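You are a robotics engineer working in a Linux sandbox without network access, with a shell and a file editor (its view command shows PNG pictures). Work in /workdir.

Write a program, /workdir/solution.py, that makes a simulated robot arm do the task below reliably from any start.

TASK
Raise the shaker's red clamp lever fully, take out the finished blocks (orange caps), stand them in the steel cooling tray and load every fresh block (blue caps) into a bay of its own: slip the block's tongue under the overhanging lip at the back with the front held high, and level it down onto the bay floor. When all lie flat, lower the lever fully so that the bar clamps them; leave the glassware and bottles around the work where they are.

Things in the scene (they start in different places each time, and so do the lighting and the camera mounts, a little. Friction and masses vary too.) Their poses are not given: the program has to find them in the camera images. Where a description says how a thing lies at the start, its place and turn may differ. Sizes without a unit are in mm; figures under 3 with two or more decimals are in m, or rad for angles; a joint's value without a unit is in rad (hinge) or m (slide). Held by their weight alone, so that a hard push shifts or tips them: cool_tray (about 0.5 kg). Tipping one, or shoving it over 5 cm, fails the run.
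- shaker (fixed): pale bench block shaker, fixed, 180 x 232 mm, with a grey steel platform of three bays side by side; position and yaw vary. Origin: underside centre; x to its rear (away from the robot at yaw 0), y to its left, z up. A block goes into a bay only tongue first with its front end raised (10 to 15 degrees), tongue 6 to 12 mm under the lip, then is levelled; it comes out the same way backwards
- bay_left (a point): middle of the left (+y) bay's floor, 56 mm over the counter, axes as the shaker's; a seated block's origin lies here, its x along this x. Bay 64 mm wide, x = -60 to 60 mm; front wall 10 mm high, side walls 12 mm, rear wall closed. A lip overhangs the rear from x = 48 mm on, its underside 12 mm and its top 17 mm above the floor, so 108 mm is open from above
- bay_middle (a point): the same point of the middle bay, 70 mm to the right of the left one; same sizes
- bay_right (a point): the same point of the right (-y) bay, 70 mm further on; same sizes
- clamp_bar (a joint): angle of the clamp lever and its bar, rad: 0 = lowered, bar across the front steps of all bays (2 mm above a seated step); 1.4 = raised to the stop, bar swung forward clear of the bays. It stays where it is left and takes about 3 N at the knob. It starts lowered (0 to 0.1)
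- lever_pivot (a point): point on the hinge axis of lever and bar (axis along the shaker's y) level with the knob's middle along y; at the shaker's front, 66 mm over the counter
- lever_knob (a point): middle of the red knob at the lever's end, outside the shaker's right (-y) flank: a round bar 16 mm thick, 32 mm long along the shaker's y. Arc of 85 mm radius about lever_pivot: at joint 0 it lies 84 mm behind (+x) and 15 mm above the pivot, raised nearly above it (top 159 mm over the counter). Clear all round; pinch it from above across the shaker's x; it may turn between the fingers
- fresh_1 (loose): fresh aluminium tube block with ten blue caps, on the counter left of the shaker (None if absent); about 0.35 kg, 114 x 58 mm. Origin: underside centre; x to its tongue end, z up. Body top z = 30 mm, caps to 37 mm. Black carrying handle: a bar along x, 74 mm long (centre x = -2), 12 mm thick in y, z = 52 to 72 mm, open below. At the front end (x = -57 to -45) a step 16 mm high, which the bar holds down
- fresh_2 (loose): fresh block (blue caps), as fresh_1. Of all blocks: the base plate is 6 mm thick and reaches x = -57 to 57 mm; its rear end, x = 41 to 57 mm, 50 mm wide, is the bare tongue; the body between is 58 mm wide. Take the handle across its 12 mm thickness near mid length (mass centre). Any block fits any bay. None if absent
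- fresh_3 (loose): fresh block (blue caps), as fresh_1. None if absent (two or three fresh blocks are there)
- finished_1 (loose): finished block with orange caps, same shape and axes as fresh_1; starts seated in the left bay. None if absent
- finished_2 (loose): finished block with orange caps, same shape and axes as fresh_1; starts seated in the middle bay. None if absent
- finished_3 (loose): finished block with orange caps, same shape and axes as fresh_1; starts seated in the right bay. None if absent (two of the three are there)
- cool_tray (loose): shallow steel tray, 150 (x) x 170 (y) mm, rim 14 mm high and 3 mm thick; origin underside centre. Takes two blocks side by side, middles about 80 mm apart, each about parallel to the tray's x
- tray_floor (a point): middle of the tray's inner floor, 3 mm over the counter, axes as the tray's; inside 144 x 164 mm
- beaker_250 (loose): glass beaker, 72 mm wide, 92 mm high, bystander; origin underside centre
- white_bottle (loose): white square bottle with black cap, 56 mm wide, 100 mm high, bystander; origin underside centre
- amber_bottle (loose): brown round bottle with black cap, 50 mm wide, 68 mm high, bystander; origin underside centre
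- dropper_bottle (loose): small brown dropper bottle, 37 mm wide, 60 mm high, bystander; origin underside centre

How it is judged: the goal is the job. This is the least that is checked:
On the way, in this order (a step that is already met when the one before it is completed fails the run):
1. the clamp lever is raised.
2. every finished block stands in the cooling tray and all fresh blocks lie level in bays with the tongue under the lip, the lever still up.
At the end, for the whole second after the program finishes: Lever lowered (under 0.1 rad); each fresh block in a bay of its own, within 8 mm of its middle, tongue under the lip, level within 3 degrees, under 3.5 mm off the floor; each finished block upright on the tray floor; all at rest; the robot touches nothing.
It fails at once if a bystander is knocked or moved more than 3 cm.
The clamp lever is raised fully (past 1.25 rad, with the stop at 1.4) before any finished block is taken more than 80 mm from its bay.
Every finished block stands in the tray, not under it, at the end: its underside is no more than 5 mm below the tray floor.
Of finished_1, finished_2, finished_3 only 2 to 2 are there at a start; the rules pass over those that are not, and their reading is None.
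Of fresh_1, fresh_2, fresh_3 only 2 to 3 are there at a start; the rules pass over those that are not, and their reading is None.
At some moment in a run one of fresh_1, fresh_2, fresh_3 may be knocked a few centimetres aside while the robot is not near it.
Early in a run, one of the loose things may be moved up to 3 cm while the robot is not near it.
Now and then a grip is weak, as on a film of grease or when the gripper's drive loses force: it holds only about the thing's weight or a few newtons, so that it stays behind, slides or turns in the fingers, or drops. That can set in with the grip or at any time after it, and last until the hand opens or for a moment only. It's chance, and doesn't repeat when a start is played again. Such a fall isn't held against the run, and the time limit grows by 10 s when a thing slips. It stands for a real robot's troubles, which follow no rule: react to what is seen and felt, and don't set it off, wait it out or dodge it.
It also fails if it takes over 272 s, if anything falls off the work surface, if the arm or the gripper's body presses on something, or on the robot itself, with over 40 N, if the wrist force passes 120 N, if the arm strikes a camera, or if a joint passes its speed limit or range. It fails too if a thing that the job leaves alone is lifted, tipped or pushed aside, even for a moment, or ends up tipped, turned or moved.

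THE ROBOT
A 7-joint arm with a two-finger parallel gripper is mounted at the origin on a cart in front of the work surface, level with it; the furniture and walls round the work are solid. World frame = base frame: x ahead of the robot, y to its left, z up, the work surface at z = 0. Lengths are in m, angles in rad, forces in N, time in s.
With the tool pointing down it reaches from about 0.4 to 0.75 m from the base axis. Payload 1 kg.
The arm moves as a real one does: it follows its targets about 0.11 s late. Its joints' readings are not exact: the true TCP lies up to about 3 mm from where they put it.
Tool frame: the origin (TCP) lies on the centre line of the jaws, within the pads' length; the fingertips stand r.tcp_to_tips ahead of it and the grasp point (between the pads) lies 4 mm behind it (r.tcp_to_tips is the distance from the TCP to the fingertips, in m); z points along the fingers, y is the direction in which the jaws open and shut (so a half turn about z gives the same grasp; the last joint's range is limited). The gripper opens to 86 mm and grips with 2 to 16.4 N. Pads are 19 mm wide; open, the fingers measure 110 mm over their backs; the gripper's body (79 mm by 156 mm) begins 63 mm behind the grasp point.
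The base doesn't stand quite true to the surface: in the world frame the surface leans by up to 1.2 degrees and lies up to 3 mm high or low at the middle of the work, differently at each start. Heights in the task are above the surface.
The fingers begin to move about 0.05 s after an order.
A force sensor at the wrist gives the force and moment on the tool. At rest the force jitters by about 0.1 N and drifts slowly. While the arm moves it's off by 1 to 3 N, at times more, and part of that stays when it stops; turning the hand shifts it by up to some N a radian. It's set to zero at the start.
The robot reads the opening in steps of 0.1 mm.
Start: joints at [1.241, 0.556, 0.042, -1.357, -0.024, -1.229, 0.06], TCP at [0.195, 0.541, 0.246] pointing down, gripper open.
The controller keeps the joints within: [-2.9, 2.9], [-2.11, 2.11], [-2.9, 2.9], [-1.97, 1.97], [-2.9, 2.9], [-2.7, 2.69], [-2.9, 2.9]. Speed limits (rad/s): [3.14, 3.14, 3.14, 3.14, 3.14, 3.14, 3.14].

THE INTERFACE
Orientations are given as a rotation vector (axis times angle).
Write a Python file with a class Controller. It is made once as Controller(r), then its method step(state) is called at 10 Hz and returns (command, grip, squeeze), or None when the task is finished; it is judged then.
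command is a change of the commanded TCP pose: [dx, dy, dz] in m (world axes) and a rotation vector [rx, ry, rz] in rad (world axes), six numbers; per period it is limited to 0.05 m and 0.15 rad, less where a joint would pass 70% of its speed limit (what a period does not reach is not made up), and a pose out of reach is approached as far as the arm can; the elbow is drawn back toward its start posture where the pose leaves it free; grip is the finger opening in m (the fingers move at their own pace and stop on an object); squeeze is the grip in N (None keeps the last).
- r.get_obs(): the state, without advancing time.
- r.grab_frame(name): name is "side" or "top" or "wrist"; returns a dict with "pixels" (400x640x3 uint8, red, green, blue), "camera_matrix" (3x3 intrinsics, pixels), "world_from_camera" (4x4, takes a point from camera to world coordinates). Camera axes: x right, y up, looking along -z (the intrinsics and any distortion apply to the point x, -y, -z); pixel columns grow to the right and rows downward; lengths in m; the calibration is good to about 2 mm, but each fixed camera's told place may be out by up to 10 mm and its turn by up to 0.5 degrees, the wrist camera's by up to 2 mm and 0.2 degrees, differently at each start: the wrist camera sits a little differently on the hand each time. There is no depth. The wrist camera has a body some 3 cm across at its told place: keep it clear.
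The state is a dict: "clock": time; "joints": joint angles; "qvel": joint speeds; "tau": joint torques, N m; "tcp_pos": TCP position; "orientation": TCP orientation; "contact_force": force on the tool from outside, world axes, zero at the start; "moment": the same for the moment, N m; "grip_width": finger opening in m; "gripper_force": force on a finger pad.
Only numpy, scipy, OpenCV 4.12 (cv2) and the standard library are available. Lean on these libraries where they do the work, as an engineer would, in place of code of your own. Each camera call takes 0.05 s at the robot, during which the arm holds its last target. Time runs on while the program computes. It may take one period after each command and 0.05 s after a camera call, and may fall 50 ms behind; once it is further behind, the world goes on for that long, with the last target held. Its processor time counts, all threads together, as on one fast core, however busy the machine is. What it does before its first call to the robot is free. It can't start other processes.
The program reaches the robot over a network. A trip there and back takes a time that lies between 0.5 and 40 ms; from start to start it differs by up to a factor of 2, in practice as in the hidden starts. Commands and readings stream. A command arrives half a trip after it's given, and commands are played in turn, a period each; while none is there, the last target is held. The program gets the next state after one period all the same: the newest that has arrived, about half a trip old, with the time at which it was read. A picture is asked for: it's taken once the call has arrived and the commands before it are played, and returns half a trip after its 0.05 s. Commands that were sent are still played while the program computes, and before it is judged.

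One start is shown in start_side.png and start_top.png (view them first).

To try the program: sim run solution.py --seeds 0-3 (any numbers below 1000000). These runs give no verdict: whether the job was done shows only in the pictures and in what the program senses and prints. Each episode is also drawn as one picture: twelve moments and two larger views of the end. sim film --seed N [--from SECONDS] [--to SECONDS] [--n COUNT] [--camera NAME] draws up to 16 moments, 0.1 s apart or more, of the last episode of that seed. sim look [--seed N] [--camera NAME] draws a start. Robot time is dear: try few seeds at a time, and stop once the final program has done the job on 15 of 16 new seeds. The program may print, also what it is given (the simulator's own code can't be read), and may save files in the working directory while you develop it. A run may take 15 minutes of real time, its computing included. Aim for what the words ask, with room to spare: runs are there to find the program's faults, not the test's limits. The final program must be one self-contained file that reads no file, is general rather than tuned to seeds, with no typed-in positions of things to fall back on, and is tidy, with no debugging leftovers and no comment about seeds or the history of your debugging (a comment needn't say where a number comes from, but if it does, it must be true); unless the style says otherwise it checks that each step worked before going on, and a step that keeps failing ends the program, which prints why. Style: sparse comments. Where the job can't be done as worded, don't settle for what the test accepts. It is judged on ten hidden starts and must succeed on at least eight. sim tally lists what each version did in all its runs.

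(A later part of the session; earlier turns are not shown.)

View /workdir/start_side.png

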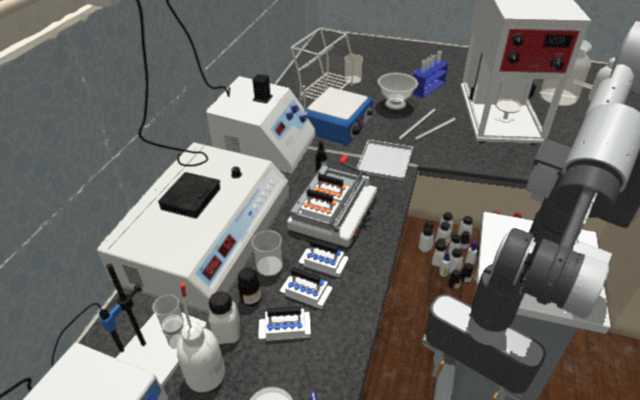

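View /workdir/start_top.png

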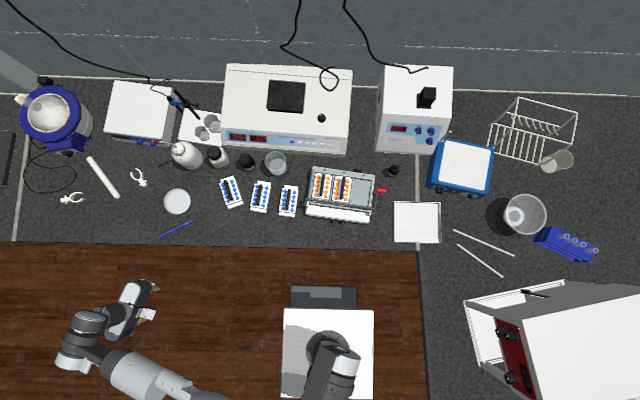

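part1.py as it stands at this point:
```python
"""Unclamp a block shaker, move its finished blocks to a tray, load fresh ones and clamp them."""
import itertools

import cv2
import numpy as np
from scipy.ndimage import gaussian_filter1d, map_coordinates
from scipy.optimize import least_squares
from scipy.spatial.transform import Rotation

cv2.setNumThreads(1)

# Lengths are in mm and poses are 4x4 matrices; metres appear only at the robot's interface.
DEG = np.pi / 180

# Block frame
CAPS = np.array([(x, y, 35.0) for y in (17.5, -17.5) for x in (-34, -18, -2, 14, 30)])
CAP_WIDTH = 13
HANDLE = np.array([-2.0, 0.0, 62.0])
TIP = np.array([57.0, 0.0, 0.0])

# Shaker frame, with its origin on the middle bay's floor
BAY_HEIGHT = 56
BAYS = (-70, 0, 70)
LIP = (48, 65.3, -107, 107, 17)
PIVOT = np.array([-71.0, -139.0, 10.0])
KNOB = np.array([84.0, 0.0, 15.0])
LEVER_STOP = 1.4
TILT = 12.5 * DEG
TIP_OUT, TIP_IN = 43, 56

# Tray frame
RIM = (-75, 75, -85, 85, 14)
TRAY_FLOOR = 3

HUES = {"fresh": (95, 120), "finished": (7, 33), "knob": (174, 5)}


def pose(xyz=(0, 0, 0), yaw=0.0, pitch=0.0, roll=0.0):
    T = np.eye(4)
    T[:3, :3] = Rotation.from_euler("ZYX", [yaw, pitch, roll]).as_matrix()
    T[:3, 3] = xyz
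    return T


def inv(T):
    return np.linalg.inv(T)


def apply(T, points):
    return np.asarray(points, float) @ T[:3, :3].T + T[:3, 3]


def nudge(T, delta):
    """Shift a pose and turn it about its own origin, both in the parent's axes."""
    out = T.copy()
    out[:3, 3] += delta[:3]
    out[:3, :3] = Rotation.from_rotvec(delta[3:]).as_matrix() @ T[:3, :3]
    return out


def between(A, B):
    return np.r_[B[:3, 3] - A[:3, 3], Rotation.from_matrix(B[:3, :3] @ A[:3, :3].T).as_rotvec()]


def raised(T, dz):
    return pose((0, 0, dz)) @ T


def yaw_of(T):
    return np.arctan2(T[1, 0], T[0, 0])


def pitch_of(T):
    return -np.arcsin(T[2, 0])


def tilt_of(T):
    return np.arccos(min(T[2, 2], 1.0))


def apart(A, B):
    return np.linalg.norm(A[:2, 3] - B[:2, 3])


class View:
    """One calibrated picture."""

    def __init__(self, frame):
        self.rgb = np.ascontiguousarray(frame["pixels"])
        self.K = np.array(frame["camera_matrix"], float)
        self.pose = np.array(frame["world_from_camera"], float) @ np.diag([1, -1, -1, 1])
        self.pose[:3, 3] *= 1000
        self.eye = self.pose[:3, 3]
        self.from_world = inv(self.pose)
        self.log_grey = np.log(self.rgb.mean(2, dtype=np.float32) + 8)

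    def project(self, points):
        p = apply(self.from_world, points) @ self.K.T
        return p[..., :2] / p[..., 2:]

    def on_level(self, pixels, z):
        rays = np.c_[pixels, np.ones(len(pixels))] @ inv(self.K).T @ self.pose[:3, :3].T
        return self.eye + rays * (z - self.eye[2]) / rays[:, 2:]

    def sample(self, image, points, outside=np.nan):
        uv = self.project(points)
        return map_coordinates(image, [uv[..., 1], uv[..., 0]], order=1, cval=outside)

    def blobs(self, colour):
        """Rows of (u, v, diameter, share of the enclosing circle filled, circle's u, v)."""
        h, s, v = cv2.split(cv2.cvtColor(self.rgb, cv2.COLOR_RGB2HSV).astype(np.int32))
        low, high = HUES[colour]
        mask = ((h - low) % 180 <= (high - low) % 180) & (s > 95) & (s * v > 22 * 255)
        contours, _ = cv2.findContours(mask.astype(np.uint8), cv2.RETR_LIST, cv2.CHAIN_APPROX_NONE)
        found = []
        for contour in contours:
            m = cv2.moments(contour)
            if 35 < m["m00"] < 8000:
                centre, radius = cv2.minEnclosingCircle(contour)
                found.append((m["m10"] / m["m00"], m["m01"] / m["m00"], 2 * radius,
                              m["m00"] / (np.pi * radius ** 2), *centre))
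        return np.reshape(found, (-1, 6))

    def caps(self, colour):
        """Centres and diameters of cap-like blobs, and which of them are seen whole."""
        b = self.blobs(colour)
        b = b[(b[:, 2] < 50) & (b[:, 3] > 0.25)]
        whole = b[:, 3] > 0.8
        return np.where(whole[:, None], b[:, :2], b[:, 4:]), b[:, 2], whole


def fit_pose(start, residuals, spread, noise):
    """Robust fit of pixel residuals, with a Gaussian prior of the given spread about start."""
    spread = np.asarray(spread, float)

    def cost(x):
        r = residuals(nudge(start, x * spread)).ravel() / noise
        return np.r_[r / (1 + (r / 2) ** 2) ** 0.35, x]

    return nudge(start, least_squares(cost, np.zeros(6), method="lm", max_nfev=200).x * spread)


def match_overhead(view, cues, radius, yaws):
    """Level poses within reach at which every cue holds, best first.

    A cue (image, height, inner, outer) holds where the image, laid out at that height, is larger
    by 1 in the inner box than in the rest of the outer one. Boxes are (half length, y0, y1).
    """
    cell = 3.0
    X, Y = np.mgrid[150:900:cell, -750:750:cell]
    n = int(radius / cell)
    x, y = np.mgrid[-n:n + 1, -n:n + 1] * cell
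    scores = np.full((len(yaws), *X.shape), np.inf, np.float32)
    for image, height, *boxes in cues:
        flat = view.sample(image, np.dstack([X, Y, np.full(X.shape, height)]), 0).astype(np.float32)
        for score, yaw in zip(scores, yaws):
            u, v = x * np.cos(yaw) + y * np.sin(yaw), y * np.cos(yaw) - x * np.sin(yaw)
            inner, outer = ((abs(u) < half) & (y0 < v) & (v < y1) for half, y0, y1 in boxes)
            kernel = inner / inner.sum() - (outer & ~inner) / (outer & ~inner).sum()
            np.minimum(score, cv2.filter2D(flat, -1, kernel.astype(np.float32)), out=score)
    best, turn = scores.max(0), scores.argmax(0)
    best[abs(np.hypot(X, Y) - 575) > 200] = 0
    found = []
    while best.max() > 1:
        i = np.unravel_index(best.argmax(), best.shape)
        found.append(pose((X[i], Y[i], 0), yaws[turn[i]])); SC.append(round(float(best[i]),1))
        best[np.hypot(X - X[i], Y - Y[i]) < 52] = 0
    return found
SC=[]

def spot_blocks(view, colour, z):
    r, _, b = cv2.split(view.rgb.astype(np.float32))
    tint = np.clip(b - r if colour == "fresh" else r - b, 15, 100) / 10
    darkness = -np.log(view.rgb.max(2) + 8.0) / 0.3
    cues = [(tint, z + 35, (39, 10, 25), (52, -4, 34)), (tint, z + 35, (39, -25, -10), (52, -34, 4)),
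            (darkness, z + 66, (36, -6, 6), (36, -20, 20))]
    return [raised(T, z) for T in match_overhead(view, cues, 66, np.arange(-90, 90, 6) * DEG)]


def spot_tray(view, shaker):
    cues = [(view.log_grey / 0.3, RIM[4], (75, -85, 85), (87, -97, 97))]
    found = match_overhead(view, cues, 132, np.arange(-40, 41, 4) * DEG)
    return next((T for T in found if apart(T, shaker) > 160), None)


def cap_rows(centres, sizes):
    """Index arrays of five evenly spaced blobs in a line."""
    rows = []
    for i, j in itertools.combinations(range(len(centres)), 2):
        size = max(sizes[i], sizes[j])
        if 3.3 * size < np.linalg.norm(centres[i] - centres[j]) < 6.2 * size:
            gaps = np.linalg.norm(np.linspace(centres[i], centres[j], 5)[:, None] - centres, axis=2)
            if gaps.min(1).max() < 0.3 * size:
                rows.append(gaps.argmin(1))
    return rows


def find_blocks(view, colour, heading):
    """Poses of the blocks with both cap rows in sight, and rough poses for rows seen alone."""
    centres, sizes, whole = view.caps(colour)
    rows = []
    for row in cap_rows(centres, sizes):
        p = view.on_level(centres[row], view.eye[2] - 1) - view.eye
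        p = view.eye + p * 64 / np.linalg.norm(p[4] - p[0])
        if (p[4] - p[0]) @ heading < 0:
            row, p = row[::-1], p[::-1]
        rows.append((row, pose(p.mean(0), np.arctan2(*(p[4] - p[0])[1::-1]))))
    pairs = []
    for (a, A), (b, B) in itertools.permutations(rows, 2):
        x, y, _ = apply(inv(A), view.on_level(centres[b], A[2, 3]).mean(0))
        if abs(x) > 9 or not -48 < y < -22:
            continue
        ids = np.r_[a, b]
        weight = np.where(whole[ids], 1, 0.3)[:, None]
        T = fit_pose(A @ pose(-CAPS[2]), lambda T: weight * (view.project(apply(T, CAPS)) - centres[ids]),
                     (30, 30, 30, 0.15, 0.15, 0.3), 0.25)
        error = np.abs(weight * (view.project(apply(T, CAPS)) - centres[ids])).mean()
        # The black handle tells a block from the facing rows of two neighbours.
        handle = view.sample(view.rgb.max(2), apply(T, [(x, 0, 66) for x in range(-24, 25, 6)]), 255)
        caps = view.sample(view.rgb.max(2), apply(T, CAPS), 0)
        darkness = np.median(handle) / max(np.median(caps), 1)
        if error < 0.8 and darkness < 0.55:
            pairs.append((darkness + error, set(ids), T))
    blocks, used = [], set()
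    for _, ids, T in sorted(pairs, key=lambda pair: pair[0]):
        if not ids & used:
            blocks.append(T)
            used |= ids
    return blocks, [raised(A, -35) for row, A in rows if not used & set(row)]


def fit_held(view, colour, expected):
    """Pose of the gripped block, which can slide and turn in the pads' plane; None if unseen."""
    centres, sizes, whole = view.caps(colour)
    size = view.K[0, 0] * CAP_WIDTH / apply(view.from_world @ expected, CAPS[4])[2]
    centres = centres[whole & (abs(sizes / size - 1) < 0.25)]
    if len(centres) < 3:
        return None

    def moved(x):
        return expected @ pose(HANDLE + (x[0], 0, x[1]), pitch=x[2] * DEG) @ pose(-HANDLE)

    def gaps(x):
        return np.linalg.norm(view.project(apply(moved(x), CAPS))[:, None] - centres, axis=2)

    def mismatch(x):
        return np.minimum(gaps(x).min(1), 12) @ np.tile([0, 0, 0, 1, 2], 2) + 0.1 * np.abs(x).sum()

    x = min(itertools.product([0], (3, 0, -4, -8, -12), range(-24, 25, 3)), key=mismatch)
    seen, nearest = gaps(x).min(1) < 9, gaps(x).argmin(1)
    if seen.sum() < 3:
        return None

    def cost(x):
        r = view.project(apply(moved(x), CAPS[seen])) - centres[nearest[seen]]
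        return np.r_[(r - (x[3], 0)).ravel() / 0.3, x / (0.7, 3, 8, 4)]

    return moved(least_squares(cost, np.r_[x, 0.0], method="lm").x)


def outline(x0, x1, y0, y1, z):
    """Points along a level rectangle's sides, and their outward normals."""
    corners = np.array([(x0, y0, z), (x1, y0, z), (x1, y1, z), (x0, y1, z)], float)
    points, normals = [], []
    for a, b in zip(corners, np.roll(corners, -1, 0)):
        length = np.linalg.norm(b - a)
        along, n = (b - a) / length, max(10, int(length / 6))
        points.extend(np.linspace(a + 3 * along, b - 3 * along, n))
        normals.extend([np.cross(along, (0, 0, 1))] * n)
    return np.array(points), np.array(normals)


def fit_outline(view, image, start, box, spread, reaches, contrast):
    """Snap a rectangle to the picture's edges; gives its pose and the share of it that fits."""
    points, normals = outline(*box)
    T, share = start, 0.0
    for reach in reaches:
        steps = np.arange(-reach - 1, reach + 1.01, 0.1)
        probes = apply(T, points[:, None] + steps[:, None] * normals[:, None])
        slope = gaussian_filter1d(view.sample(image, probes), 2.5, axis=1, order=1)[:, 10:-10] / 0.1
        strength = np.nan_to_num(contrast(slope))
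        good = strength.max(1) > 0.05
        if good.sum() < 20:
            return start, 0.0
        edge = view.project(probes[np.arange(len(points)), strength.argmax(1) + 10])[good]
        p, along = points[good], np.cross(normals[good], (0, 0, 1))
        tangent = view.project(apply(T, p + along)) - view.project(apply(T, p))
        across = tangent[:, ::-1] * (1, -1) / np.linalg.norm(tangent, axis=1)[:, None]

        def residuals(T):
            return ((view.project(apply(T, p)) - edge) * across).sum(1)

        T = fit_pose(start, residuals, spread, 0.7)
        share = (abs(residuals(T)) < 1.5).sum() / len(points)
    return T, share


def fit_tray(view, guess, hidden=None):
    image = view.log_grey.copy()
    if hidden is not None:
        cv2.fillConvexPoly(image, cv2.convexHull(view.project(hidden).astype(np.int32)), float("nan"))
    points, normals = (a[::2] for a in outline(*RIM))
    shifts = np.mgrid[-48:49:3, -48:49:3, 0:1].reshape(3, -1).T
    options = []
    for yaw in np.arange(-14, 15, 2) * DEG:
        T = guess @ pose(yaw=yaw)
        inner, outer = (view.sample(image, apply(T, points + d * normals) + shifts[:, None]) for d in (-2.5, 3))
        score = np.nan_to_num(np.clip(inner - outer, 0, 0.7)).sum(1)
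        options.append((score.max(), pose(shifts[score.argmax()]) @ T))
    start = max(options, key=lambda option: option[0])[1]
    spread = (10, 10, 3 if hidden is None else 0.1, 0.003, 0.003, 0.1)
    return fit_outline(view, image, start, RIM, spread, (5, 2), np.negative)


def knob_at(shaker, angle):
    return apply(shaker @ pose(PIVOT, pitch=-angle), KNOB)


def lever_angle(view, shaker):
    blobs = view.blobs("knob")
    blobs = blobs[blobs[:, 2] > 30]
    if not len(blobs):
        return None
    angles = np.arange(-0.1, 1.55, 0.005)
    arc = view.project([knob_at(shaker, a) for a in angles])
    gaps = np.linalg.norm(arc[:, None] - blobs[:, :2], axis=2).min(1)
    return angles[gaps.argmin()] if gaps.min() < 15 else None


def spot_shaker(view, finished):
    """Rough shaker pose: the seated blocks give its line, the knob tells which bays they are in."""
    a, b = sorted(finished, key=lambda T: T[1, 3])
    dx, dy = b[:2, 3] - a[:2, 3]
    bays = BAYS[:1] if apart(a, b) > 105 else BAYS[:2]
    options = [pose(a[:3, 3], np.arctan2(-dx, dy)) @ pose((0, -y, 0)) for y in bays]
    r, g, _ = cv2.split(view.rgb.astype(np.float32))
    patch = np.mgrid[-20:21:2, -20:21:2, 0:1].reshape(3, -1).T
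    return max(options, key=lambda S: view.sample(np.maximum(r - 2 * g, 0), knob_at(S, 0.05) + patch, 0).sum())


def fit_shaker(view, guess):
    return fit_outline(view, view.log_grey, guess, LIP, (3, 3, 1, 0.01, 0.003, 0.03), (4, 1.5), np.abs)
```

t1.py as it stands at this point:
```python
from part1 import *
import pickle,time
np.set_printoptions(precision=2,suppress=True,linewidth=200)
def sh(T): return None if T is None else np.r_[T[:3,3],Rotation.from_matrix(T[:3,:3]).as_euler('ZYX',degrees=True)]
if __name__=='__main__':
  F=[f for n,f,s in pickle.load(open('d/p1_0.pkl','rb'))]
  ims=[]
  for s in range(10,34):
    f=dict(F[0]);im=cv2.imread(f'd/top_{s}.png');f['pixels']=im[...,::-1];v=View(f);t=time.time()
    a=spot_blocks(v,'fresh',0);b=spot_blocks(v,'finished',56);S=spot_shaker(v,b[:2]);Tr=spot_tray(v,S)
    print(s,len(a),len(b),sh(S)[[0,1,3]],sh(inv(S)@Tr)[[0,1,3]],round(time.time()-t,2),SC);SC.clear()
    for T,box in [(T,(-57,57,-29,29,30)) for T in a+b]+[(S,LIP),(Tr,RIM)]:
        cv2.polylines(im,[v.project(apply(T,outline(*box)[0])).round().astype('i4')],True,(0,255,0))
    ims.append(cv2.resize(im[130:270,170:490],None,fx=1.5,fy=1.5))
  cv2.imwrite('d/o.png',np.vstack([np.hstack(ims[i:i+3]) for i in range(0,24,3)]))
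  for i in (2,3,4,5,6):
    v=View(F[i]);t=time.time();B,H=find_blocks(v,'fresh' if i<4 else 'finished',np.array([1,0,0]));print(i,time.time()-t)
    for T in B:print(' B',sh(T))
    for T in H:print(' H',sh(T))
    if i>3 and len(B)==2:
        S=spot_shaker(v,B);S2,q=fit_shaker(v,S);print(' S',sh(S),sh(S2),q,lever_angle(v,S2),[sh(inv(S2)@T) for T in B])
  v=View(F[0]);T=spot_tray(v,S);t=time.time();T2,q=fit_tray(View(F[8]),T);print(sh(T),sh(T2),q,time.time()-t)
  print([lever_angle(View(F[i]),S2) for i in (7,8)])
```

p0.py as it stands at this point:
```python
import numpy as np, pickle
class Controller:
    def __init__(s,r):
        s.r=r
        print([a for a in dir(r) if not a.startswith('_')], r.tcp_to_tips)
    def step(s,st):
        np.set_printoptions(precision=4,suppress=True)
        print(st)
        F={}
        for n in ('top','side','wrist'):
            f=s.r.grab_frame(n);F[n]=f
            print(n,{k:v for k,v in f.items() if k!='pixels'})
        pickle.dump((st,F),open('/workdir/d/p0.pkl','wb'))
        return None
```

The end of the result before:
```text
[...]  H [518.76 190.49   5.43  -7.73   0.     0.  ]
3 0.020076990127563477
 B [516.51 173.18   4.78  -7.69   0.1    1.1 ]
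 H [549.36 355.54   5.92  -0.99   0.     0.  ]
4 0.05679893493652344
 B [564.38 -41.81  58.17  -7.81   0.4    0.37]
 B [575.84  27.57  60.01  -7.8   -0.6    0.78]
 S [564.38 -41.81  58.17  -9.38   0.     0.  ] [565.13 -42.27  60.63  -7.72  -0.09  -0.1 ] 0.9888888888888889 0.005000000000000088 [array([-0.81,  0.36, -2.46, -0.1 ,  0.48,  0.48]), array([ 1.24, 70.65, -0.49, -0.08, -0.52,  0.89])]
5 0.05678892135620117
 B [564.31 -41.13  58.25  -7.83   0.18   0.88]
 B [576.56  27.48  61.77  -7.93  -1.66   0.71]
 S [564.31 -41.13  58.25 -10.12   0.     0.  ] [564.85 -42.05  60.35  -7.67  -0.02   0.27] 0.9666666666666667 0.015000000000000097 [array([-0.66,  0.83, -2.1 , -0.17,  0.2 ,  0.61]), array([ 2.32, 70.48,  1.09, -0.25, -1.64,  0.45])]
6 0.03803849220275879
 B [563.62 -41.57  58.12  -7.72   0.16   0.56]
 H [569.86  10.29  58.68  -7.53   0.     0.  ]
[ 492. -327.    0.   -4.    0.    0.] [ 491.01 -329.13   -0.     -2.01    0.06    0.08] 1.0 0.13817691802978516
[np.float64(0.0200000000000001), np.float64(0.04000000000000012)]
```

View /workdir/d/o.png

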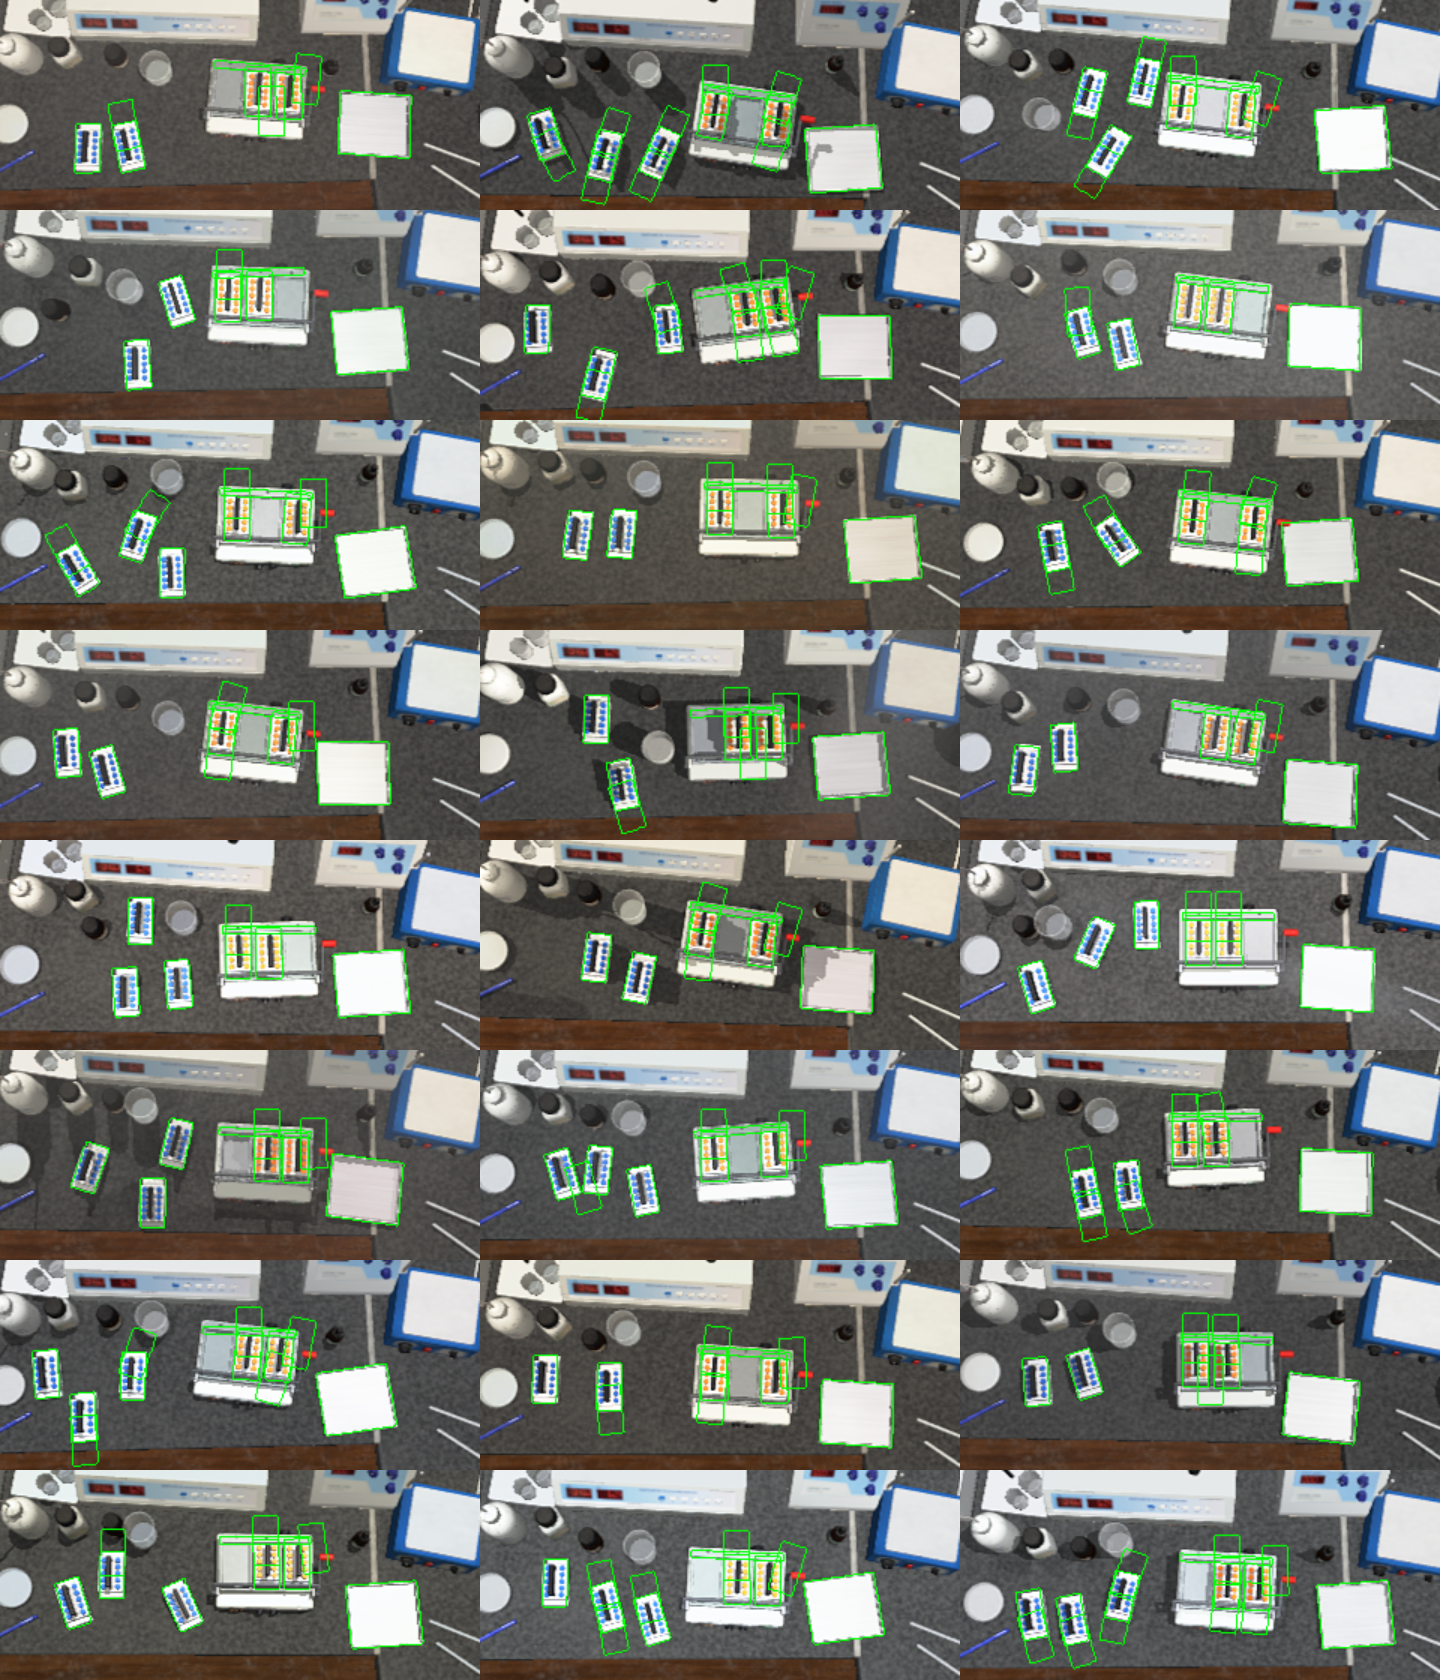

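```bash
cd /workdir; python3 - <<'E'
s=open('part1.py').read()
def rep(a,b):
    global s
    assert s.count(a)==1,a
    s=s.replace(a,b)
rep("; SC.append(round(float(best[i]),1))","");rep("SC=[]","")
rep("Boxes are (half length, y0, y1)","Boxes are (x0, x1, y0, y1)")
rep("((abs(u) < half) & (y0 < v) & (v < y1) for half, y0, y1 in boxes)","((x0 < u) & (u < x1) & (y0 < v) & (v < y1) for x0, x1, y0, y1 in boxes)")
rep("    found = []\n    while best.max() > 1:","    found, least = [], max(1, 0.45 * best.max())\n    while best.max() > least:")
rep("15, 100) / 10","15, 100) / 13");rep("+ 8.0) / 0.3","+ 8.0) / 0.4")
rep('''(39, 10, 25), (52, -4, 34)), (tint, z + 35, (39, -25, -10), (52, -34, 4)),
            (darkness, z + 66, (36, -6, 6), (36, -20, 20))]''','''(-39, 39, 10, 25), (-52, 52, -4, 34)),
            (tint, z + 35, (-39, 39, -25, -10), (-52, 52, -34, 4)),
            (darkness, z + 66, (-36, 36, -6, 6), (-36, 36, -20, 20))]''')
rep('''    cues = [(view.log_grey / 0.3, RIM[4], (75, -85, 85), (87, -97, 97))]
    found = match_overhead(view, cues, 132,''','''    floor = np.array(RIM[:4])
    cues = [(view.log_grey / 0.25, RIM[4], floor, floor + side) for side in np.diag([-12, 12, -12, 12])]
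    found = match_overhead(view, cues, 126,''')
rep("LIP = (48, 65.3, -107, 107, 17)","LIP = (48, 65.5, -108, 108, 17)")
open('part1.py','w').write(s)
s=open('t1.py').read().replace(",SC);SC.clear()",")");open('t1.py','w').write(s)
E
python3 t1.py
cat > part2.py <<'E'


def grasp(lean=0.0):
    """Tool pose in the block's frame; a positive lean tips the wrist towards the tongue."""
    return pose(HANDLE, pitch=lean, roll=np.pi) @ pose((0, 0, 4))


def on_tip(x, z, tilt):
    """Block pose in its bay's frame, given the place of the tongue's lower edge."""
    return pose((x, 0, z), pitch=tilt) @ pose(-TIP)


class Setback(Exception):
    """A step went wrong and may be tried again."""


class Failure(Exception):
    """The job cannot go on."""


class Arm:
    """Motion primitives, written as generators that yield one command per period."""

    SQUEEZE = 16.4

    def __init__(self):
        self.state = self.goal = None
        self.opening = 86
        self.holding = False

    @property
    def tool(self):
        return nudge(np.eye(4), np.r_[1000 * np.asarray(self.state["tcp_pos"]), self.state["orientation"]])

    @property
    def force(self):
        return np.array(self.state["contact_force"])

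    @property
    def width(self):
        return 1000 * self.state["grip_width"]

    def send(self, delta):
        yield np.r_[delta[:3] / 1000, delta[3:]], self.opening / 1000, self.SQUEEZE
        if self.holding and self.width < 8:
            self.holding = False
            raise Setback("it slipped out of the fingers")

    def wait(self, periods):
        for _ in range(periods):
            yield from self.send(np.zeros(6))

    def follow(self, path, seconds, limit=20):
        """Track path(0..1); stop and return True if the wrist force changes by limit newtons."""
        rest = self.force
        for t in np.linspace(0, 1, int(np.ceil(10 * seconds)) + 1)[1:]:
            last, self.goal = self.goal, path(t * t * (3 - 2 * t))
            yield from self.send(between(last, self.goal))
            if np.linalg.norm(self.force - rest) > limit:
                return True
        return False

    def move(self, target, speed=250, limit=20):
        start, delta = self.goal, between(self.goal, target)
        distance, turn = np.linalg.norm(delta[:3]), np.linalg.norm(delta[3:])
        seconds = max(distance / speed, np.sqrt(distance / 200), turn / 0.8, np.sqrt(turn / 0.6), 0.1)
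        return (yield from self.follow(lambda t: nudge(start, t * delta), seconds, limit))

    def go(self, target, speed=250, limit=20):
        if (yield from self.move(target, speed, limit)):
            raise Setback("the hand met something in its way")

    def settle(self):
        """Come to rest in free space and take out the tracking error."""
        yield from self.wait(2)
        for _ in range(6):
            error = between(self.tool, self.goal)
            yield from self.wait(1)
            error = (error + between(self.tool, self.goal)) / 2
            if np.linalg.norm(error[:3]) < 1.3 and np.linalg.norm(error[3:]) < 0.006:
                return
            yield from self.send(0.8 * error / max(1, np.linalg.norm(error[:3]) / 15))
            yield from self.wait(3)

    def fingers(self, opening):
        self.opening, self.holding = opening, False
        yield from self.wait(2)
        for _ in range(20):
            before = self.width
            yield from self.wait(1)
            if abs(self.width - before) < 0.3:
                return

    def pinch(self, thickness):
        yield from self.fingers(0)
        if abs(self.width - thickness) > 3:
            raise Setback(f"the fingers closed to {self.width:.0f} mm instead of {thickness}")
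        self.holding = True


class Block:
    def __init__(self, colour, where):
        self.colour, self.pose = colour, where
        self.place = None


class Controller:
    TRAVEL_HEIGHT = 185
    CARRY_HEIGHT = 118
    HOVER = pose((-30, 0, 125), roll=np.pi)
    TRIES = 5

    def __init__(self, r):
        self.robot, self.arm = r, Arm()
        self.home = self.shaker = self.tray = self.in_hand = None
        self.blocks, self.counter = [], []
        self.job = self.run()

    def step(self, state):
        self.arm.state = state
        return next(self.job, None)

    def run(self):
        try:
            yield from self.survey()
            yield from self.set_lever(LEVER_STOP)
            yield from self.measure_tray()
            yield from self.exchange_blocks()
            yield from self.set_lever(0)
            print("Done: finished blocks in the tray, fresh blocks clamped.")
        except (Failure, Setback) as reason:
            print(f"Stopped: {reason}.")

    def look(self, camera="wrist"):
        return View(self.robot.grab_frame(camera))

    def travel(self, target):
        """Bring the empty hand to a pose, over everything on the counter."""
        arm = self.arm
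        if apart(arm.goal, target) > 45 or abs(between(arm.goal, target)[5]) > 0.3:
            yield from arm.go(raised(arm.goal, max(0, self.TRAVEL_HEIGHT - arm.goal[2, 3])))
            yield from arm.go(raised(target, max(0, self.TRAVEL_HEIGHT - target[2, 3])), limit=30)
        yield from arm.go(target)
        yield from arm.settle()

    def let_go(self):
        yield from self.arm.fingers(38)
        yield from self.arm.move(self.arm.goal @ pose((0, 0, -50)), limit=60)

    def survey(self):
        arm = self.arm
        yield from arm.wait(3)
        view = self.look("top")
        finished, fresh = spot_blocks(view, "finished", BAY_HEIGHT)[:2], spot_blocks(view, "fresh", 0)[:3]
        if len(finished) < 2 or len(fresh) < 2:
            raise Failure(f"only {len(finished)} finished and {len(fresh)} fresh blocks are in sight")
        rough = spot_shaker(view, finished)
        self.tray = spot_tray(view, rough)
        if self.tray is None:
            raise Failure("the tray is not in sight")
        # Working from right to left, no block is carried over one that stands on the shaker.
        for colour, poses, places in (("finished", finished, (-1, 1)), ("fresh", fresh, BAYS[-len(fresh):])):
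            for T, place in zip(sorted(poses, key=lambda T: T[1, 3]), places):
                self.blocks.append(Block(colour, T))
                self.blocks[-1].place = place
        yield from arm.wait(2)
        self.home = arm.goal = arm.tool
        arm.opening = 38
        first = self.blocks[0]
        yield from self.inspect(first)
        bay = min(BAYS, key=lambda y: apart(rough @ pose((0, y, 0)), first.pose))
        self.shaker = pose(first.pose[:3, 3], yaw_of(first.pose)) @ pose((0, -bay, 0))
        for x in (0, -30, 25):
            yield from self.travel(self.shaker @ pose((x, -10, 130), roll=np.pi))
            fitted, share = fit_shaker(self.look(), self.shaker)
            if share > 0.6:
                self.shaker = fitted
                self.note_counter(raised(fitted, -BAY_HEIGHT))
                return
        raise Failure("the shaker's lip cannot be made out")

    def note_counter(self, T):
        """Add a point of the counter, and lean the shaker with the plane through all of them."""
        self.counter.append(T[:3, 3])
        d = self.counter - np.mean(self.counter, 0)
        slope = np.linalg.solve(d[:, :2].T @ d[:, :2] + 70 ** 2 * np.eye(2), d[:, :2].T @ d[:, 2])
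        lip = np.array([LIP[0], 0, LIP[4]])
        level = pose(apply(self.shaker, lip), yaw_of(self.shaker))
        self.shaker = nudge(level, [0, 0, 0, slope[1], -slope[0], 0]) @ pose(-lip)

    def measure_tray(self):
        for _ in range(3):
            yield from self.travel(self.tray @ pose((-30, 0, 200), roll=np.pi))
            self.tray, share = fit_tray(self.look(), self.tray)
            if share > 0.6:
                self.note_counter(self.tray)
                return
        raise Failure("the tray's rim cannot be made out")

    def set_lever(self, goal):
        arm = self.arm

        def on_knob(angle):
            return pose(knob_at(self.shaker, angle) - (0, 0, 4), yaw_of(self.shaker) - np.pi / 2, roll=np.pi)

        def read(near):
            yield from self.travel(on_knob(near) @ pose((0, 0, -55)))
            return lever_angle(self.look(), self.shaker)

        angle = yield from read(LEVER_STOP - goal)
        for _ in range(self.TRIES):
            if angle is None:
                angle = yield from read(LEVER_STOP / 2)
            if angle is None:
                raise Failure("the lever's knob is not in sight")
            end = goal + (0.02 if goal else -0.02)
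            try:
                yield from arm.go(raised(on_knob(angle), 30))
                yield from arm.go(on_knob(angle), 50, 10)
                yield from arm.pinch(16)
                yield from arm.follow(lambda t: on_knob(angle + t * (end - angle)), 1 + 1.5 * abs(end - angle))
                yield from arm.wait(2)
            except Setback as reason:
                print(f"Lever: {reason}.")
            yield from self.let_go()
            angle = yield from read(goal)
            if angle is not None and abs(angle - goal) < 0.06:
                return
            print("Lever: it stopped short.")
        raise Failure("the lever does not reach its stop")

    def exchange_blocks(self):
        """Place every block; after a mishap, which may have disturbed others, go over all again."""
        for _ in range(3):
            mishaps = 0
            for block in self.blocks:
                mishaps += yield from self.deliver(block)
            if not mishaps:
                return

    def deliver(self, block):
        """Move a block until it is seen in its place; returns the number of failed tries."""
        for tries in itertools.count():
            yield from self.inspect(block)
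            if self.in_place(block):
                return max(tries - 1, 0)
            if tries == self.TRIES:
                raise Failure(f"a {block.colour} block is not in its place after {tries} tries")
            try:
                yield from self.take(block)
                yield from (self.load if block.colour == "fresh" else self.stand_in_tray)(block)
            except Setback as reason:
                print(f"Retrying a {block.colour} block: {reason}.")
            block.pose = self.arm.goal @ self.in_hand
            yield from self.let_go()

    def bay(self, y):
        return self.shaker @ pose((0, y, 0))

    def in_place(self, block):
        if block.colour == "fresh":
            T = inv(self.bay(block.place)) @ block.pose
            return (abs(T[:3, 3]) < (4.5, 4.5, 3)).all() and tilt_of(T) < 4 * DEG
        T = inv(self.tray) @ block.pose
        corners = apply(T, [(x, y, 0) for x in (-57, 57) for y in (-29, 29)])
        return ((abs(corners[:, :2]) < (74, 84)).all() and (block.place * corners[:, 1] > -12 * block.place).all()
                and abs(T[2, 3] - TRAY_FLOOR) < 5 and tilt_of(T) < 4 * DEG)

    def nearest_unclaimed(self, block, poses):
        others = [b.pose for b in self.blocks if b is not block and b.colour == block.colour]
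        poses = [T for T in poses if all(apart(T, other) > 28 for other in others)]
        return min(poses, key=lambda T: apart(T, block.pose), default=None)

    def inspect(self, block):
        """Measure a block from straight above, searching for it if it is not where it was."""
        misses = 0
        for _ in range(9):
            T = block.pose if tilt_of(block.pose) > 5 * DEG else pose(block.pose[:3, 3], yaw_of(block.pose))
            yield from self.travel(raised(T @ self.HOVER, 70 * (misses == 1)))
            view = self.look()
            poses, rows = find_blocks(view, block.colour, T[:3, 0])
            seen = self.nearest_unclaimed(block, poses + rows)
            if seen is not None:
                block.pose, misses = seen, 0
                x, y, z = apply(inv(seen), view.eye)
                if any(seen is T for T in poses) and abs(y) < 28 and z < 300:
                    return
            elif misses == 0:
                misses = 1
            else:
                yield from self.travel(self.home)
                view = self.look("top")
                seen = self.nearest_unclaimed(block, spot_blocks(view, block.colour, BAY_HEIGHT / 2))
                if seen is None:
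                    break
                block.pose, misses = raised(seen, BAY_HEIGHT / 2), 0
        raise Failure(f"a {block.colour} block is lost or has fallen over")

    def lever_gap(self, tool):
        """Clearance between the gripper's body and the raised lever, along the whole approach."""
        knob = knob_at(np.eye(4), LEVER_STOP)
        lever = np.r_[np.linspace(knob - (0, 10, 0), knob + (0, 14, 0), 7), np.linspace(PIVOT, knob, 9) + (0, 14, 0)]
        x, y, z = apply(inv(tool) @ self.shaker, lever).T
        return np.linalg.norm(np.maximum([abs(x) - 25, abs(y) - 78, z + 58], 0), axis=0).min() - 8

    def slots(self, block):
        """Places in the tray for a block, the roomiest first."""
        offsets = [(0, -44)] if block.place < 0 else [(x, y) for y in (38, 30, 24) for x in (0, 7, -7)]
        return [self.tray @ pose((x, y, TRAY_FLOOR)) for x, y in offsets]

    def best_slot(self, block, hold):
        return max(self.slots(block), key=lambda T: min(self.lever_gap(T @ hold), 8))

    def choose_grasp(self, block, where):
        def room(hold):
            poses = [where] + ([self.best_slot(block, hold)] if block.colour == "finished" else [])
            return min(6, *(self.lever_gap(T @ hold) for T in poses))

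        return max((grasp(lean * DEG) for lean in sorted(range(-25, 26, 5), key=abs)), key=room)

    def carry(self, T, speed=200, limit=15):
        yield from self.arm.go(T @ inv(self.in_hand), speed, limit)

    def check_hold(self, block):
        """Measure how the block sits in the hand, and return the picture."""
        yield from self.arm.wait(2)
        view, tool = self.look(), self.arm.tool
        seen = fit_held(view, block.colour, tool @ self.in_hand)
        if seen is not None:
            self.in_hand = inv(tool) @ seen
        return view

    def take(self, block):
        arm, T = self.arm, block.pose
        if tilt_of(T) < 4 * DEG:
            local = inv(self.shaker) @ T
            T = self.shaker @ pose(local[:3, 3], yaw_of(local))
            if block.colour == "fresh" and local[2, 3] < 10 - BAY_HEIGHT:
                self.note_counter(T)
        hold = self.choose_grasp(block, T)
        self.in_hand = inv(hold)
        yield from arm.go(T @ hold @ pose((0, 0, -35)))
        yield from arm.go(T @ hold, 50, 10)
        yield from arm.pinch(12)
        bay = min(map(self.bay, BAYS), key=lambda B: apart(B, T))
        x, y, z = apply(inv(bay) @ T, TIP)
        if TIP_OUT < x < 64 and abs(y) < 12 and abs(z) < 8:
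            yield from self.unhook(block, bay, x)
        else:
            yield from self.carry(raised(T, 8), 30)
        lifted = arm.goal @ self.in_hand
        yield from self.check_hold(block)
        if np.linalg.norm(apply(hold @ self.in_hand, HANDLE) - HANDLE) > 5:
            yield from arm.move(raised(arm.goal, -2), 15, 5)
            raise Setback("it slid in the fingers")
        yield from self.carry(raised(lifted, max(self.CARRY_HEIGHT - lifted[2, 3], 10)))

    def unhook(self, block, bay, x):
        """Raise a block's front and draw its tongue from under the lip."""
        yield from self.carry(bay @ on_tip(x, 1, max(pitch_of(inv(bay) @ self.arm.goal @ self.in_hand), DEG)), 20)
        yield from self.carry(bay @ on_tip(TIP_IN, 1.5, TILT), 18)
        yield from self.check_hold(block)
        if pitch_of(inv(bay) @ self.arm.tool @ self.in_hand) < 8.5 * DEG:
            yield from self.arm.move(bay @ on_tip(TIP[0], 0, 0) @ inv(self.in_hand), 15, 6)
            raise Setback("its front did not come up")
        yield from self.carry(bay @ on_tip(TIP_OUT, 1.5, TILT), 20)

    def stand_in_tray(self, block):
        arm = self.arm
        here = inv(self.shaker) @ arm.goal @ self.in_hand
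        height = self.CARRY_HEIGHT - BAY_HEIGHT
        if here[1, 3] > PIVOT[1]:
            # Pass behind the raised lever.
            yield from self.carry(self.shaker @ pose((12, here[1, 3], height)))
            yield from self.carry(self.shaker @ pose((12, PIVOT[1] - 75, height)))
        yield from self.carry(self.tray @ pose((0, -44 * (block.place < 0), self.CARRY_HEIGHT)))
        view = yield from self.check_hold(block)
        hull = apply(arm.tool @ self.in_hand, list(itertools.product((-90, 60), (-33, 33), (0, 40))))
        tray, share = fit_tray(view, self.tray, hull)
        if share > 0.4:
            self.tray = tray
        target = self.best_slot(block, inv(self.in_hand)) @ inv(self.in_hand)
        yield from arm.go(target @ pose((0, 0, -90)))
        yield from arm.go(target @ pose((0, 0, -18)), 90, 10)
        yield from arm.move(raised(target, -3), 14, 5)

    def load(self, block):
        arm, bay = self.arm, self.bay(block.place)
        yield from self.carry(bay @ pose((-5, 0, self.CARRY_HEIGHT - BAY_HEIGHT)))
        yield from self.carry(bay @ on_tip(TIP_OUT, 24, TILT), 60)
        yield from arm.settle()
        yield from self.check_hold(block)
        yield from self.carry(bay @ on_tip(TIP_OUT, 20, TILT), 30)
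        yield from self.carry(bay @ on_tip(TIP_OUT, 1.3, TILT), 22, 8)
        yield from self.check_hold(block)
        if pitch_of(inv(bay) @ arm.tool @ self.in_hand) < 8.5 * DEG:
            raise Setback("its front sagged")
        yield from self.carry(bay @ on_tip(TIP_IN, 1.3, TILT), 16, 8)
        yield from arm.move(bay @ on_tip(TIP[0], -0.5, 0) @ inv(self.in_hand), 14, 8)
E
cat > hook.py <<'E'

import pickle,os,time
np.set_printoptions(precision=1,suppress=True,linewidth=200)
def sh(T): return None if T is None else np.r_[T[:3,3],Rotation.from_matrix(T[:3,:3]).as_euler('ZYX',degrees=True)]
_C=Controller;_me=[]
def _wrap(name,fmt):
    f=globals()[name]
    def g(*a):
        r=f(*a);c=_me[-1];c.say(name,*fmt(c,a,r));return r
    globals()[name]=g
_wrap('lever_angle',lambda c,a,r:[r if r is None else round(r,3)])
_wrap('fit_shaker',lambda c,a,r:[sh(r[0]),sh(inv(r[0])@a[1]),round(r[1],2)])
_wrap('fit_tray',lambda c,a,r:[sh(r[0]),round(r[1],2)])
_wrap('fit_held',lambda c,a,r:[None] if r is None else [sh(pose(-HANDLE)@inv(a[2])@r@pose(HANDLE))[[0,2,4]],'tip',sh(inv(c.shaker)@r@pose(TIP))])
class Controller(_C):
    def __init__(s,r):
        super().__init__(r);s.L=[];s.F=[];s.T=[];_me.append(s)
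    def say(s,*a): s.T.append('%.1f #%d '%(s.arm.state['clock'],len(s.F)-1)+' '.join(map(str,a)))
    def look(s,camera='wrist'):
        f=s.robot.grab_frame(camera);s.F.append((camera,f,s.arm.state));return View(f)
    def in_place(s,b):
        r=super().in_place(b);s.say('in_place',b.colour,b.place,r,sh(inv(s.tray if r and b.colour=='finished' else s.shaker)@b.pose));return r
    def choose_grasp(s,*a):
        r=super().choose_grasp(*a);s.say('lean',round(pitch_of(r)/DEG));return r
    def step(s,st):
        try: r=super().step(st)
        except Exception:
            import traceback;print(traceback.format_exc());r=None
        g=s.job;n=[]
        while g is not None and getattr(g,'gi_frame',None): n.append('%s:%d'%(g.gi_code.co_name,g.gi_frame.f_lineno-g.gi_code.co_firstlineno));g=g.gi_yieldfrom
        s.L.append((st,s.arm.goal,n))
        if r is None or st['clock']>268:
            k=len([f for f in os.listdir('/workdir/d') if f.startswith('r_') and f.endswith('.pkl')])
            while True:
                try: fh=open(f'/workdir/d/r_{k}.pkl','xb');break
                except FileExistsError: k+=1
            pickle.dump(s.F,fh);fh.close();pickle.dump(s.L,open(f'/workdir/d/l_{k}.pkl','wb'));open(f'/workdir/d/t_{k}.txt','w').write('\n'.join(s.T)+'\n');print('log',k)
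            return None
        return r
E
cat > mk.sh <<'E'
cat part1.py part2.py > solution.py; cat solution.py hook.py > dbg.py
E
cat > lg.py <<'E'
from part1 import *
import pickle,sys
np.set_printoptions(precision=1,suppress=True,linewidth=200,floatmode='fixed',sign=' ')
L=pickle.load(open(f'd/l_{sys.argv[1]}.pkl','rb'));a,b=map(float,sys.argv[2:4]);k=int(sys.argv[4]) if len(sys.argv)>4 else 1
for i in range(3,len(L),k):
    st,g,n=L[i];g=L[i-2][1]
    if a<=st['clock']<=b and g is not None: print('%.1f'%st['clock'],st['tcp_pos']*1e3,st['tcp_pos']*1e3-g[:3,3],'F',st['contact_force'],'My %.2f w %.1f g %.1f'%(st['moment'][1],st['grip_width']*1e3,st['gripper_force']),*[x for x in n if x.split(':')[0] not in('run','send','exchange_blocks','deliver','follow','move','go','carry')])
E
sh mk.sh; time sim run dbg.py --seeds 0; cat d/t_0.txt
```

```text
10 2 2 [594.06  -5.26  -4.97] [ -47.3  -287.92    0.97] 1.86
11 3 2 [533.86 -23.56  -7.28] [ -56.48 -243.55   11.28] 1.84
12 3 2 [555.25  12.39  -7.59] [ -20.82 -345.16   11.59] 1.89
13 2 2 [606.    -9.     2.39] [-106.91 -259.77    1.61] 1.87
14 3 2 [569.95 -20.59   7.43] [-108.52 -252.5    -7.43] 1.85
15 2 2 [579.    -9.    -7.43] [ -26.9  -257.64    3.43] 1.84
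16 3 2 [579.11 -23.07  -2.54] [ -81.25 -268.8    10.54] 1.81
17 2 2 [594.04 -32.07  -2.49] [ -64.11 -322.02    6.49] 1.81
18 2 2 [568.73 -14.43  -6.34] [ -35.45 -239.95   10.34] 1.81
19 2 2 [564.25   9.39  -7.59] [ -51.35 -252.39    7.59] 1.79
20 2 2 [560.96  -5.07   2.49] [ -74.8  -270.94    1.51] 1.77
21 2 2 [564.05   0.41  -7.43] [ -95.71 -264.01    3.43] 1.77
22 3 2 [543. -30.   0.] [ -63. -246.    4.] 1.78
23 2 2 [582.25   8.92 -10.08] [ -50.67 -264.88    6.08] 1.82
24 3 2 [573. -30.   0.] [ -81. -261.   -8.] 1.78
25 3 2 [558.18 -20.07  -2.6 ] [ -58.17 -243.82   -5.4 ] 1.78
26 3 2 [563.8  -17.27   5.08] [-110.96 -267.95   -1.08] 1.78
27 2 2 [594.   0.   0.] [ -84. -285.   -4.] 1.78
28 3 2 [584.91  15.94  -2.39] [ -85.05 -262.71   10.39] 1.78
29 2 2 [535.66 -17.16  -3.81] [ -61.46 -275.54   -0.19] 1.8
30 2 2 [567.   -24.    -2.49] [ -86.01 -231.95   -5.51] 1.77
31 3 2 [588. -23.   0.] [-111. -283.    4.] 1.82
32 3 2 [552.04  -2.07  -2.49] [ -48.87 -258.3    10.49] 1.81
33 3 2 [540.04 -23.07  -2.49] [ -49.39 -315.38    6.49] 1.81
2 0.0366058349609375
 B [553.22 373.83   7.06  -1.18   0.39   1.69]
 B [442.05 274.95   5.21 -11.58   0.54   0.34]
 H [518.76 190.49   5.43  -7.73   0.     0.  ]
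3 0.01868915557861328
 B [516.51 173.18   4.78  -7.69   0.1    1.1 ]
 H [549.36 355.54   5.92  -0.99   0.     0.  ]
4 0.05458545684814453
 B [564.38 -41.81  58.17  -7.81   0.4    0.37]
 B [575.84  27.57  60.01  -7.8   -0.6    0.78]
 S [564.38 -41.81  58.17  -9.38   0.     0.  ] [564.89 -42.59  58.24  -7.68   0.04   0.27] 1.0 0.03000000000000011 [array([-0.61,  0.7 , -0.08, -0.13,  0.36,  0.1 ]), array([ 1.47, 71.  ,  1.44, -0.11, -0.64,  0.52])]
5 0.05790114402770996
 B [564.31 -41.13  58.25  -7.83   0.18   0.88]
 B [576.56  27.48  61.77  -7.93  -1.66   0.71]
 S [564.31 -41.13  58.25 -10.12   0.     0.  ] [564.72 -42.39  58.37  -7.65   0.08   0.59] 0.9456521739130435 0.035000000000000114 [array([-0.57,  1.19, -0.14, -0.18,  0.09,  0.29]), array([ 2.43, 70.85,  2.68, -0.26, -1.74,  0.13])]
6 0.03841423988342285
 B [563.62 -41.57  58.12  -7.72   0.16   0.56]
 H [569.86  10.29  58.68  -7.53   0.     0.  ]
[ 492. -327.    0.   -4.    0.    0.] [ 491.01 -329.13   -0.     -2.01    0.06    0.08] 1.0 0.13344621658325195
[np.float64(0.025000000000000105), np.float64(0.08000000000000015)]
seed 0: ran (114.81 s, 2.01 s of it while the program computed)
  peaks (forces smoothed over 0.04 s; joint_speed as a share of its limit): {'wrist_N': 21.76, 'joint_speed': 0.4}
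  printed:
    Lever: it stopped short.
    Done: finished blocks in the tray, fresh blocks clamped.
    log 0
seed 0 drawn, picture: /workdir/pics/film_3_0.png
1 run
7.5 #2 fit_shaker [565.  -42.4  58.3  -7.5   0.1   0.1] [-1.   1.1  0.4 -0.2 -0.1 -0.1] 0.68
10.6 #3 lever_angle 0.06
16.9 #4 lever_angle 1.365
20.6 #5 fit_tray [ 490.8 -328.7   -0.1   -2.    -0.     0. ] 1.0
22.6 #6 in_place finished -1 False [-0.6  1.6  0.6 -0.2  0.1  0.4]
22.6 #6 lean 0
25.7 #7 fit_held [-0.4  0.1 -0.5] tip [55.4  0.4  0.2 -0.  12.   0.1]
26.7 #8 fit_held [-0.  -0.2 -0.4] tip [43.5  0.3  1.3 -0.  12.1  0.1]
30.2 #9 fit_held [ 0.3  0.1 -1.6] tip [  26.4 -331.4   63.6    5.4   -1.4   -0.3]
30.2 #9 fit_tray [ 490.2 -329.    -0.1   -2.     0.1    0.1] 0.64
35.4 #10 in_place finished -1 True [ -0.  -44.6   2.3  -0.1   0.1   0.7]
38.2 #11 in_place finished 1 False [ 1.5 71.7  0.9 -0.3  0.2  0.6]
38.2 #11 lean 0
41.4 #12 fit_held [-0.2  0.5 -0.5] tip [55.  69.2  0.4 -0.1 12.1  0. ]
42.3 #13 fit_held [ 0.1 -0.3 -0.6] tip [42.9 69.   0.7 -0.1 12.   0. ]
46.0 #14 fit_held [-0.   0.5 -1.4] tip [  21.1 -289.4   61.5    5.4   -1.1   -0.3]
46.0 #14 fit_tray [ 490.6 -328.8   -0.2   -2.     0.1    0.1] 0.8
50.7 #15 in_place finished 1 True [ 0.  36.8  3.2 -0.1  0.   0.8]
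54.2 #16 in_place fresh -70 False [-76.4 207.5 -54.3  -0.1  -0.1   0.9]
54.2 #16 lean 0
56.5 #17 fit_held [ 0.1  0.9 -1.3] tip [-22.4 205.1 -50.3  -0.1  -1.1  -0.4]
60.1 #18 fit_held [ 0.  -7.  -1.8] tip [ 43.7 -70.3  17.7  -0.   10.7  -0. ]
61.6 #19 fit_held [ 0.1  0.1 -0.1] tip [ 42.8 -70.7   1.3  -0.1  12.4  -0. ]
65.9 #20 in_place fresh -70 True [  1.2 -70.2   0.4  -0.3  -0.2   0.3]
68.8 #21 in_place fresh 0 False [-163.3  299.6  -55.5   -3.9   -0.7    0.5]
68.8 #21 lean 0
71.0 #22 fit_held [ 0.1  0.8 -1.5] tip [-108.8  292.4  -50.2   -3.9   -1.2   -0.4]
75.4 #23 fit_held [-0.5 -7.4  0. ] tip [40.2 -0.7 15.7 -0.1 12.7 -0. ]
76.8 #24 fit_held [-0.2 -0.3 -0.2] tip [42.6 -0.7  1.9 -0.1 12.4 -0. ]
81.5 #25 in_place fresh 0 True [ 0.6 -0.8  0.4 -0.3 -0.5  0.4]
88.1 #28 in_place fresh 70 False [-133.3  411.8  -56.     5.7   -0.4    0.7]
88.1 #28 lean 0
90.4 #29 fit_held [-0.6  0.6 -0.1] tip [-79.4 415.  -52.1   5.8   0.3  -0.4]
94.4 #30 fit_held [-0.5 -1.1 -0.1] tip [43.1 70.2 22.7  0.  12.4  0. ]
95.8 #31 fit_held [-0.1 -0.  -0.9] tip [44.3 70.1  2.3 -0.  11.5  0. ]
100.1 #32 in_place fresh 70 True [ 1.8 70.5  0.4 -0.1 -0.3  0.3]
102.7 #33 lever_angle 1.375
109.0 #34 lever_angle 0.14
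113.4 #35 lever_angle 0.05

real	1m47.853s
user	0m0.033s
sys	0m0.009s
```

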